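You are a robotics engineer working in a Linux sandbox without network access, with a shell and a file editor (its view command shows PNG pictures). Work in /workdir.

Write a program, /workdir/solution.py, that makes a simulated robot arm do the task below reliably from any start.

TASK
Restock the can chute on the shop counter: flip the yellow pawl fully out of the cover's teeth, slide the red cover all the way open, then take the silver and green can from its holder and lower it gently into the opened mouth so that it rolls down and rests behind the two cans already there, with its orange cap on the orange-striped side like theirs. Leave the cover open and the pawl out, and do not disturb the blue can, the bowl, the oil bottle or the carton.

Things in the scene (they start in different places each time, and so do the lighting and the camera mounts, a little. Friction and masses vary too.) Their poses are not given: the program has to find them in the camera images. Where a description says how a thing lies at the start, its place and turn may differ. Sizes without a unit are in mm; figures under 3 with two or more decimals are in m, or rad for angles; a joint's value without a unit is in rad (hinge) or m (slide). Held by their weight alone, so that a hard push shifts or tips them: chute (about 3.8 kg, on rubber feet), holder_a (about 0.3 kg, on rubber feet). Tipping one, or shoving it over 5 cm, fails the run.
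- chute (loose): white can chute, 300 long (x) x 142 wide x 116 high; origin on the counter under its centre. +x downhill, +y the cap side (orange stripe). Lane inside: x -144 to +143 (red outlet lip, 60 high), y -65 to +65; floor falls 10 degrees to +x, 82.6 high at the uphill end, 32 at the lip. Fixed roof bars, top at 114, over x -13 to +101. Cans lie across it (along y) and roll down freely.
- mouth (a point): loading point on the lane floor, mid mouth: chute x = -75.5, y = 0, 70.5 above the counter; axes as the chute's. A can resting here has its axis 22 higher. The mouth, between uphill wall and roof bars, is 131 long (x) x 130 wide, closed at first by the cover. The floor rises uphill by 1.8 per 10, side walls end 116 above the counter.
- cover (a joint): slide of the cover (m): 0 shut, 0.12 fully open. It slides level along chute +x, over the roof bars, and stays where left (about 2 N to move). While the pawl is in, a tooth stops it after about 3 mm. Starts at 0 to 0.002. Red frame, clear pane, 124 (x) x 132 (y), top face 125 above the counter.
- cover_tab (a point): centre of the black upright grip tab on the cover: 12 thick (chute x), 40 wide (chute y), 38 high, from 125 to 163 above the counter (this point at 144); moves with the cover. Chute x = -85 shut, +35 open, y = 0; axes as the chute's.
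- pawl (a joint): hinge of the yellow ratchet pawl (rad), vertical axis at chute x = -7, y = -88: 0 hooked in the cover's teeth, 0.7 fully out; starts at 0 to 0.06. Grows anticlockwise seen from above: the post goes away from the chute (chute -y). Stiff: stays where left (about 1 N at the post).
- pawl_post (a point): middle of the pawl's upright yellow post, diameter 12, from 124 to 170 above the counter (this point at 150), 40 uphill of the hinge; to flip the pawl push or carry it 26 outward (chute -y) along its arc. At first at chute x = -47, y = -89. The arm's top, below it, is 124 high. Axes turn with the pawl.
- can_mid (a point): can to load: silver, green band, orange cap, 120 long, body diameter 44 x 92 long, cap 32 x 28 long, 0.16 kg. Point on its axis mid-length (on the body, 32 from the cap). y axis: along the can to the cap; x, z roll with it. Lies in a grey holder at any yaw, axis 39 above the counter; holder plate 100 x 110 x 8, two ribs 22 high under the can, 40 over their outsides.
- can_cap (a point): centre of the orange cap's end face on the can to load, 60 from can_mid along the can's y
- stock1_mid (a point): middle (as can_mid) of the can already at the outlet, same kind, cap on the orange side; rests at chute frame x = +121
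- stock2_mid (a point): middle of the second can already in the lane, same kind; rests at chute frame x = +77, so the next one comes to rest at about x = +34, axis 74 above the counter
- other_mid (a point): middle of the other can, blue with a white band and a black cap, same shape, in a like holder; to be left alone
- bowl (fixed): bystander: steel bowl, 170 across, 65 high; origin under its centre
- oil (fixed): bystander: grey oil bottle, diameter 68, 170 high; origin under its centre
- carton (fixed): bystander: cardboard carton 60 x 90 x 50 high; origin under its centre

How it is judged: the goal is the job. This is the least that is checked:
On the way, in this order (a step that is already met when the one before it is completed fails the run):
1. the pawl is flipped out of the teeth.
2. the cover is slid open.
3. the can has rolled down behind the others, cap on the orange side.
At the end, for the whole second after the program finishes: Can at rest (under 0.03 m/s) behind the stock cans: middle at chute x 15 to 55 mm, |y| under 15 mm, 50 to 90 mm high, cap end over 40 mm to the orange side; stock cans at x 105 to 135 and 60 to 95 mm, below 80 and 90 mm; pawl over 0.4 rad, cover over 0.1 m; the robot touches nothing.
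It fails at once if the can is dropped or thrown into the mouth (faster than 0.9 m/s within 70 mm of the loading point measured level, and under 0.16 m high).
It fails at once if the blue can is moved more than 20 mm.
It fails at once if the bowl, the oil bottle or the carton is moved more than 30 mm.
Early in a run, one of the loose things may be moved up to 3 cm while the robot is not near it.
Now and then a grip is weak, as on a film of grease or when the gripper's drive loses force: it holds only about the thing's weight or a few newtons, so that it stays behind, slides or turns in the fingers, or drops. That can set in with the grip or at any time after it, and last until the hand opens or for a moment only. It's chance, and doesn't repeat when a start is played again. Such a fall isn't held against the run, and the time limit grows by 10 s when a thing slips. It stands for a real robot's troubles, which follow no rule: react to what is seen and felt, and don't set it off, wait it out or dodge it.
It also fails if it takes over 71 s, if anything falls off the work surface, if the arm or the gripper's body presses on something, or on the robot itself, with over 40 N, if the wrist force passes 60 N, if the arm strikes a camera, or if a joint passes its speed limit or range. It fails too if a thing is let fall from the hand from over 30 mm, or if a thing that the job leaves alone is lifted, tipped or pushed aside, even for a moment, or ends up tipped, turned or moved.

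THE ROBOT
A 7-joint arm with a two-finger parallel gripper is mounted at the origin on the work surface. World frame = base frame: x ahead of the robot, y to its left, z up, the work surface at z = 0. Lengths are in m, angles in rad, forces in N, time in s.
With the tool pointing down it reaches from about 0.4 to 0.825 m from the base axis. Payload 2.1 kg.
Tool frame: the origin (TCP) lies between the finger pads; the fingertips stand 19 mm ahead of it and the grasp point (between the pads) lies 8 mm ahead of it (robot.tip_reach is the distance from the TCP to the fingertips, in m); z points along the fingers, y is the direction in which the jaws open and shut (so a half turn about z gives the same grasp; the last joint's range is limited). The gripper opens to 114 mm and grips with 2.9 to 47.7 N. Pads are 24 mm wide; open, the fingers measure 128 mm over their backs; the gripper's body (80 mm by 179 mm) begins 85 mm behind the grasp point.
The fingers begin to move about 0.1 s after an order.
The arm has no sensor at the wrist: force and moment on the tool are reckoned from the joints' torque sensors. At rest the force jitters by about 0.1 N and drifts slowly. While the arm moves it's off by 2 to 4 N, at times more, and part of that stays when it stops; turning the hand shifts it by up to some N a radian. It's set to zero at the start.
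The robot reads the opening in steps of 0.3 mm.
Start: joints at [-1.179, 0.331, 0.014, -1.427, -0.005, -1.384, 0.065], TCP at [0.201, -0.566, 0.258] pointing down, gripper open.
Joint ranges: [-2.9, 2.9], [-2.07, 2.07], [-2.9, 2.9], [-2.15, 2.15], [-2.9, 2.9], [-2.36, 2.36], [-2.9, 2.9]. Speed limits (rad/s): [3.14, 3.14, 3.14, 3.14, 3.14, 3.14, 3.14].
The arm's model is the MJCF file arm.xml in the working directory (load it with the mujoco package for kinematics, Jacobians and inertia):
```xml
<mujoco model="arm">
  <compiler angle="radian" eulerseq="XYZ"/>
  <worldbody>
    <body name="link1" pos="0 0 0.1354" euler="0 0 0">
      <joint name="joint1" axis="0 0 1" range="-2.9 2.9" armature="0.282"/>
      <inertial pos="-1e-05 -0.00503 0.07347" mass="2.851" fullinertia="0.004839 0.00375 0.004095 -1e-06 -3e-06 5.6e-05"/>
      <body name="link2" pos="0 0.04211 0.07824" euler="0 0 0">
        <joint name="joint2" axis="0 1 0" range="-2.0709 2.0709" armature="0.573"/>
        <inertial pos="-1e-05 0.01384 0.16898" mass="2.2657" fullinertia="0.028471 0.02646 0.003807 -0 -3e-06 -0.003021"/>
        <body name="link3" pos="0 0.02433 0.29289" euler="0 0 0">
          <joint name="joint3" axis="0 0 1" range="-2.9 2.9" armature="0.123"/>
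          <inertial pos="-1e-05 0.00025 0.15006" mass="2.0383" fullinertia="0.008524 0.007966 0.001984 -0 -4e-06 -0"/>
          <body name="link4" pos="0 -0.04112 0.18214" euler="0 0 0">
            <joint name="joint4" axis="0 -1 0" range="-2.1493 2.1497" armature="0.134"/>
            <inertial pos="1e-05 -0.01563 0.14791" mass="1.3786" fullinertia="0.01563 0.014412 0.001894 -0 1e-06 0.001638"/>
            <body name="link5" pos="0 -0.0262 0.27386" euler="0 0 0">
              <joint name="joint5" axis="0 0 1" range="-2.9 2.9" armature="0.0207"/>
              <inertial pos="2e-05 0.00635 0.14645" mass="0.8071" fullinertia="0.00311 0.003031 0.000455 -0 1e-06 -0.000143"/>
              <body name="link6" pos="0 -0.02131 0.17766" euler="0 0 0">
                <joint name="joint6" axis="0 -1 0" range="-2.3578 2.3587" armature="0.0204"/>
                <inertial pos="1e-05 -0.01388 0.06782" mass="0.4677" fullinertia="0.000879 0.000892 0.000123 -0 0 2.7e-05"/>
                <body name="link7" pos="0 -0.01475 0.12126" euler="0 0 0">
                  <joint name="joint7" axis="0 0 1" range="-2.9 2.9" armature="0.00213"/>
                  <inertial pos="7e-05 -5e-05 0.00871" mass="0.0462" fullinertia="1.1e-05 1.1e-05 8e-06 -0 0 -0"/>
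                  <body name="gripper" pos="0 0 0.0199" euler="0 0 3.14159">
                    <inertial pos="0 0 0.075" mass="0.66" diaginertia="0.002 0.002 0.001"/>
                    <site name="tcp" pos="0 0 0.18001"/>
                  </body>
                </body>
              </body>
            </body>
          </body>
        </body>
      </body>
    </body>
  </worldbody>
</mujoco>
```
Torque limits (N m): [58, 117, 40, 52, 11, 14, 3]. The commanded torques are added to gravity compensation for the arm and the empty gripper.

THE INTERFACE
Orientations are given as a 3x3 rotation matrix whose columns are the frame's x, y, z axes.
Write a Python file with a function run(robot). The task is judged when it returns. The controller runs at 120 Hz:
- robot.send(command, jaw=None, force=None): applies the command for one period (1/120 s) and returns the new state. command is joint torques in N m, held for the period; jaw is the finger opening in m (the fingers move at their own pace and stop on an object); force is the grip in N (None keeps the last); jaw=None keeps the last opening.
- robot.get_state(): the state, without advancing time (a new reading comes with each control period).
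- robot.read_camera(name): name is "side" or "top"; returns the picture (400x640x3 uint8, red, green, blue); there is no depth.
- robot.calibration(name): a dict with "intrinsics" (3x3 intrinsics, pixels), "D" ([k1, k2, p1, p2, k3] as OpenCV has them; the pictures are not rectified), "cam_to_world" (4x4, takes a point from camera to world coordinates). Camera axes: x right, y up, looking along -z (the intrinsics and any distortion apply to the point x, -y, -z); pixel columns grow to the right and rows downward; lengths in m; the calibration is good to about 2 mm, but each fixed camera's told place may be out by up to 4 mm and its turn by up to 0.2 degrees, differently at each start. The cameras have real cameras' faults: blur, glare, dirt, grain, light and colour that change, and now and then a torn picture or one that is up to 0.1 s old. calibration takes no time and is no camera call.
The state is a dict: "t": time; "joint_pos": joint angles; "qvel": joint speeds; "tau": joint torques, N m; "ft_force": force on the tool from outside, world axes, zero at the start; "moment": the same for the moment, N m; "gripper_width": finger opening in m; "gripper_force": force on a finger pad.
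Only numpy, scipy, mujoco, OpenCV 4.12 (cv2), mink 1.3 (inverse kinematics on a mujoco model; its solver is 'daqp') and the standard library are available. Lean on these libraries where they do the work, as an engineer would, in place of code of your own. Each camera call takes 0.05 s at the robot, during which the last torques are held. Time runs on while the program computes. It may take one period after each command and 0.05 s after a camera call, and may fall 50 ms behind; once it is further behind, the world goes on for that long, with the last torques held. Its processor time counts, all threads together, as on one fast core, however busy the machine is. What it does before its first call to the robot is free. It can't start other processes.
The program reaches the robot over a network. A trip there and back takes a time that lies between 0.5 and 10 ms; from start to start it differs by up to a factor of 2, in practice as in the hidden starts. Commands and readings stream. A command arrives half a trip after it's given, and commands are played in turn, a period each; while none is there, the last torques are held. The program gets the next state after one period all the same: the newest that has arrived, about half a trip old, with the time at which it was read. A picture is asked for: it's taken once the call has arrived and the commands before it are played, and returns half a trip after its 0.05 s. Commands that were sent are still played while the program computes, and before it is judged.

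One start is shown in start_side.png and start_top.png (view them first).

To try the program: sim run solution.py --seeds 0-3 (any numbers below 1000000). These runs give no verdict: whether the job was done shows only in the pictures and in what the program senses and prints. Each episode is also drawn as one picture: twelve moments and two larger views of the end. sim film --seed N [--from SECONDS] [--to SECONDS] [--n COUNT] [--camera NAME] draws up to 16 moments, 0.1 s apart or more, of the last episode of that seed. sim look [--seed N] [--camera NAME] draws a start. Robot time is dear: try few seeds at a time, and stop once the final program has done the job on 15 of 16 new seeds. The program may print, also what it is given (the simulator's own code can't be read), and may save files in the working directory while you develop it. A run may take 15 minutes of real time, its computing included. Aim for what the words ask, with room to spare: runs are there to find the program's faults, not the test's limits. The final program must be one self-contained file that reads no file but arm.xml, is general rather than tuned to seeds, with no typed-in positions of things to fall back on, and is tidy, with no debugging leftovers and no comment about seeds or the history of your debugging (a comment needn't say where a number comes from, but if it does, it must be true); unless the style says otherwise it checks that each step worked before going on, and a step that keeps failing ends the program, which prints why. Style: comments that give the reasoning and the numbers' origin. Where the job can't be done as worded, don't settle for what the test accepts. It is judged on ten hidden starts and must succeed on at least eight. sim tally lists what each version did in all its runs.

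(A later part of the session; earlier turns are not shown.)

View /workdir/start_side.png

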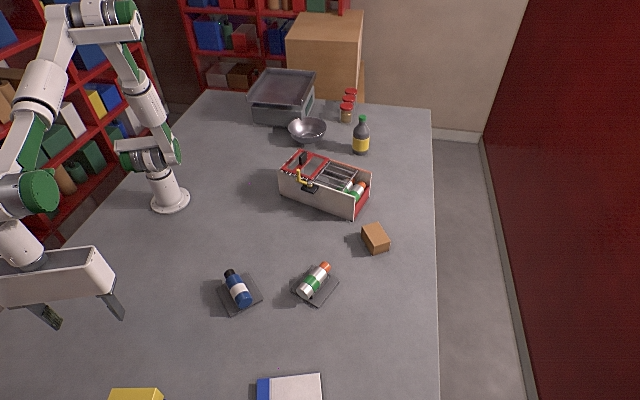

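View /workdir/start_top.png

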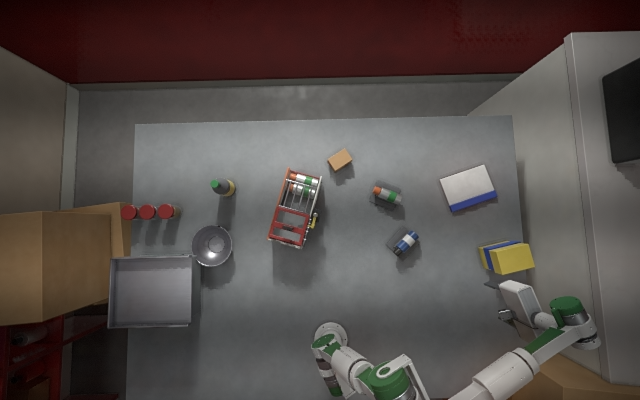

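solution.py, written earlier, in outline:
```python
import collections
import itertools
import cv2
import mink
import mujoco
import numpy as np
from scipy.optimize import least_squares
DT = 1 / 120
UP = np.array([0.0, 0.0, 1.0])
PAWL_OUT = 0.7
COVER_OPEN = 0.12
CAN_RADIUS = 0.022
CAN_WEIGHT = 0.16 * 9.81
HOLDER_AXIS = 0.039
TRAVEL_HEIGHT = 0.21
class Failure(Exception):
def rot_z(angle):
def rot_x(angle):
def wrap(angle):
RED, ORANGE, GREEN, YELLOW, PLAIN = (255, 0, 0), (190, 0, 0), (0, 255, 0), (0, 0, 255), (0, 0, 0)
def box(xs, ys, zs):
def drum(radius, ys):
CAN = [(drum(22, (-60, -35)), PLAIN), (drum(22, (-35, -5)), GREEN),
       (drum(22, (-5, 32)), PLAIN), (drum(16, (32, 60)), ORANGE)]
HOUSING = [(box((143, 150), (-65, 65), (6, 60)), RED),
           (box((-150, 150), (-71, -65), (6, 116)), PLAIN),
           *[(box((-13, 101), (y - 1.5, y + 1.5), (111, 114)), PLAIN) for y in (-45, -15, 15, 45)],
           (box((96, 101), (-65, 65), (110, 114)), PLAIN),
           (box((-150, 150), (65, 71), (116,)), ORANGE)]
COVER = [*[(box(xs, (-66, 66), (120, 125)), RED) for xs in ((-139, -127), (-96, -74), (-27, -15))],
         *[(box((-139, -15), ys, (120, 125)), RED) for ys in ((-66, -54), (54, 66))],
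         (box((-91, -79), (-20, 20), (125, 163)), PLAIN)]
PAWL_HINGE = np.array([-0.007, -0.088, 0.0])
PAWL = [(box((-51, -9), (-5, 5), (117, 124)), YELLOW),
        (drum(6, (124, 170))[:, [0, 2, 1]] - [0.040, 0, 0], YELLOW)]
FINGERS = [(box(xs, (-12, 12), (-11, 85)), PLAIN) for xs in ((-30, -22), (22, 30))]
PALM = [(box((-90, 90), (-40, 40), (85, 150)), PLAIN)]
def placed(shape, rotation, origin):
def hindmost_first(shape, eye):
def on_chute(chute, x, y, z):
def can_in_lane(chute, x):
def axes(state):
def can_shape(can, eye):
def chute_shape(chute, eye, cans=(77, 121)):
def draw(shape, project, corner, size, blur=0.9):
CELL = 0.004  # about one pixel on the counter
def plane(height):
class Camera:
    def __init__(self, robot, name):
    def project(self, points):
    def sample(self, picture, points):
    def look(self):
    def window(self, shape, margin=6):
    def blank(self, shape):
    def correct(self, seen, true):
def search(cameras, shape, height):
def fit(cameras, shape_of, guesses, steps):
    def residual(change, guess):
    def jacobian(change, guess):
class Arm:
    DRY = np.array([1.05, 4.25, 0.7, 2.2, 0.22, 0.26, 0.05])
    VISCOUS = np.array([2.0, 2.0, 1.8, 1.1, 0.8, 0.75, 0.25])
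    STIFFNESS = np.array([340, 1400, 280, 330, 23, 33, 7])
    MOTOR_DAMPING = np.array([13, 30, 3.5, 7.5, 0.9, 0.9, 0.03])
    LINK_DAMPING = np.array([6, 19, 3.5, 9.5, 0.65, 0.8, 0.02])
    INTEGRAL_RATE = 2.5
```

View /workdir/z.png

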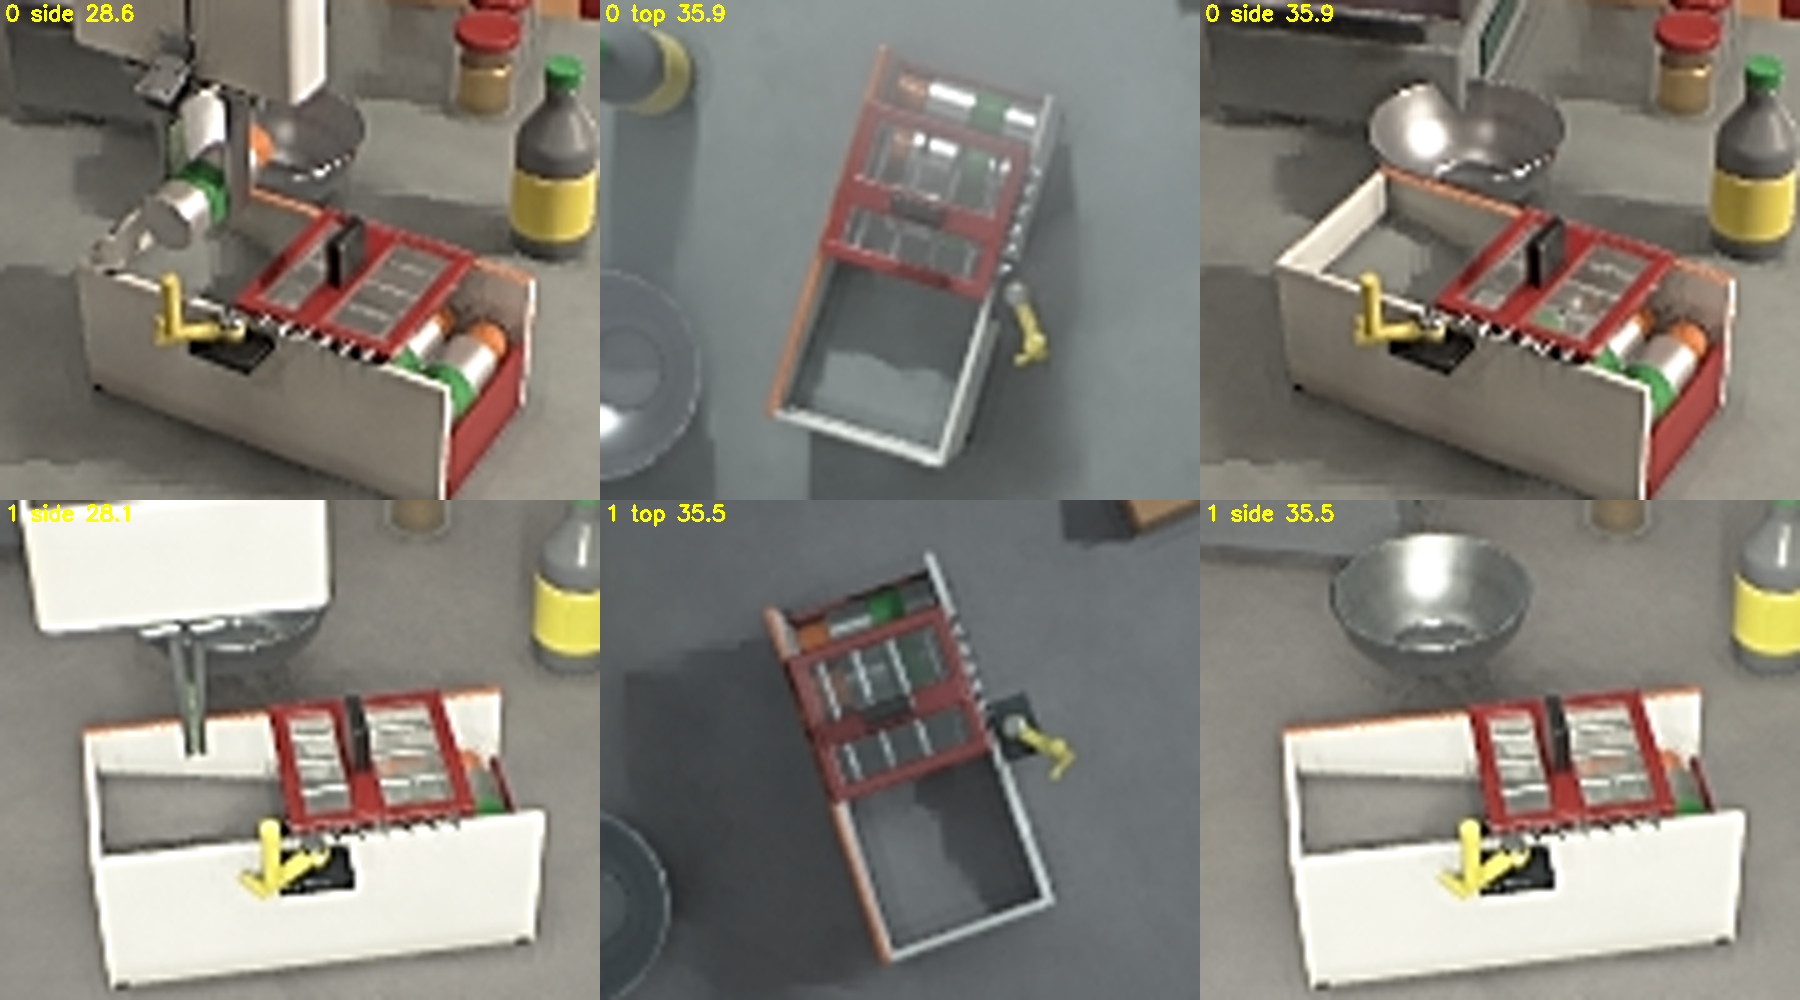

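```bash
cd /workdir; ls data | tr '\n' ' '; wc -l solution.py; cat > dev/off.py <<'E'
import sys,pickle; sys.path.insert(0,'.')
import solution as S
from solution import *
np.set_printoptions(precision=3,suppress=True,linewidth=200,legacy='1.25')
class Rb:
    def __init__(s,cal,fr): s.cal=cal; s.fr=list(fr)
    def calibration(s,n): return s.cal[n]
    def read_camera(s,n): return s.fr.pop(0)
def looks(seed):
    cal,pics,log=pickle.load(open(f'data/r{seed}.pkl','rb')); out=[]
    for i in range(0,len(pics)-2,3):
        t,n,_,ch,eye,pos,pose=pics[i]; fr=[p[2] for p in pics[i:i+3]]
        c=Camera(Rb(cal,fr),n); c.eye=eye; c.look(); c.t,c.ch,c.pos,c.pose,c.im=t,ch,pos,pose,np.median(fr,0).astype(np.uint8)
        c.w=min(log,key=lambda l:abs(l['t']-t))['gripper_width']; c.gf=min(log,key=lambda l:abs(l['t']-t))['gripper_force']; out.append(c)
    return out
def snap(seed):
    cal,ims=pickle.load(open(f'data/s{seed}.pkl','rb')); cs=[Camera(Rb(cal,ims[n]),n) for n in ('top','side')]
    for c in cs: c.look()
    return cs
def triple(c,shape,m=10,H=400):
    lo,size,seen=c.window(shape,m); d=draw(shape,c.project,lo,size)
    im=np.hstack([c.im[lo[1]:lo[1]+size[1],lo[0]:lo[0]+size[0]],(seen*400).clip(0,255),d*255]).astype(np.uint8)
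    return cv2.resize(im[...,::-1],(3*H,H),interpolation=cv2.INTER_NEAREST)
E
python - <<'E'
import sys; sys.path.insert(0,'dev')
from off import *
T=[]
for s in (0,2):
    c=[c for c in looks(s) if c.gf>20][0]
    hand,o=c.pose,c.pos
    can=np.r_[o+axes(hand)@[0,.007,.0014],hand[3:5]]
    far,near=hindmost_first(placed(FINGERS,axes(hand),o),c.eye)
    T.append(triple(c,[far,*can_shape(can,c.eye),near,*placed(PALM,axes(hand),o)]))
L=looks(2)
for t in (19.5,34.5):
    c=[c for c in L if abs(c.t-t)<.3][0]; T.append(triple(c,chute_shape(c.ch,c.eye,(34,77,121)),2))
cv2.imwrite('z.png',np.vstack(T))
E
sim film --seed 3 --from 39.5 --to 41.7 --n 8
```

View /workdir/z.png

```text
probe_467461.pkl probe_483382.pkl r0.pkl r1.pkl r2.pkl s0.pkl s1.pkl s10.pkl s11.pkl s12.pkl s13.pkl s14.pkl s15.pkl s16.pkl s17.pkl s18.pkl s19.pkl s2.pkl s20.pkl s21.pkl s22.pkl s23.pkl s3.pkl s4.pkl s5.pkl s6.pkl s7.pkl s8.pkl s9.pkl 799 solution.py
picture: /workdir/pics/part_0_3.png
```

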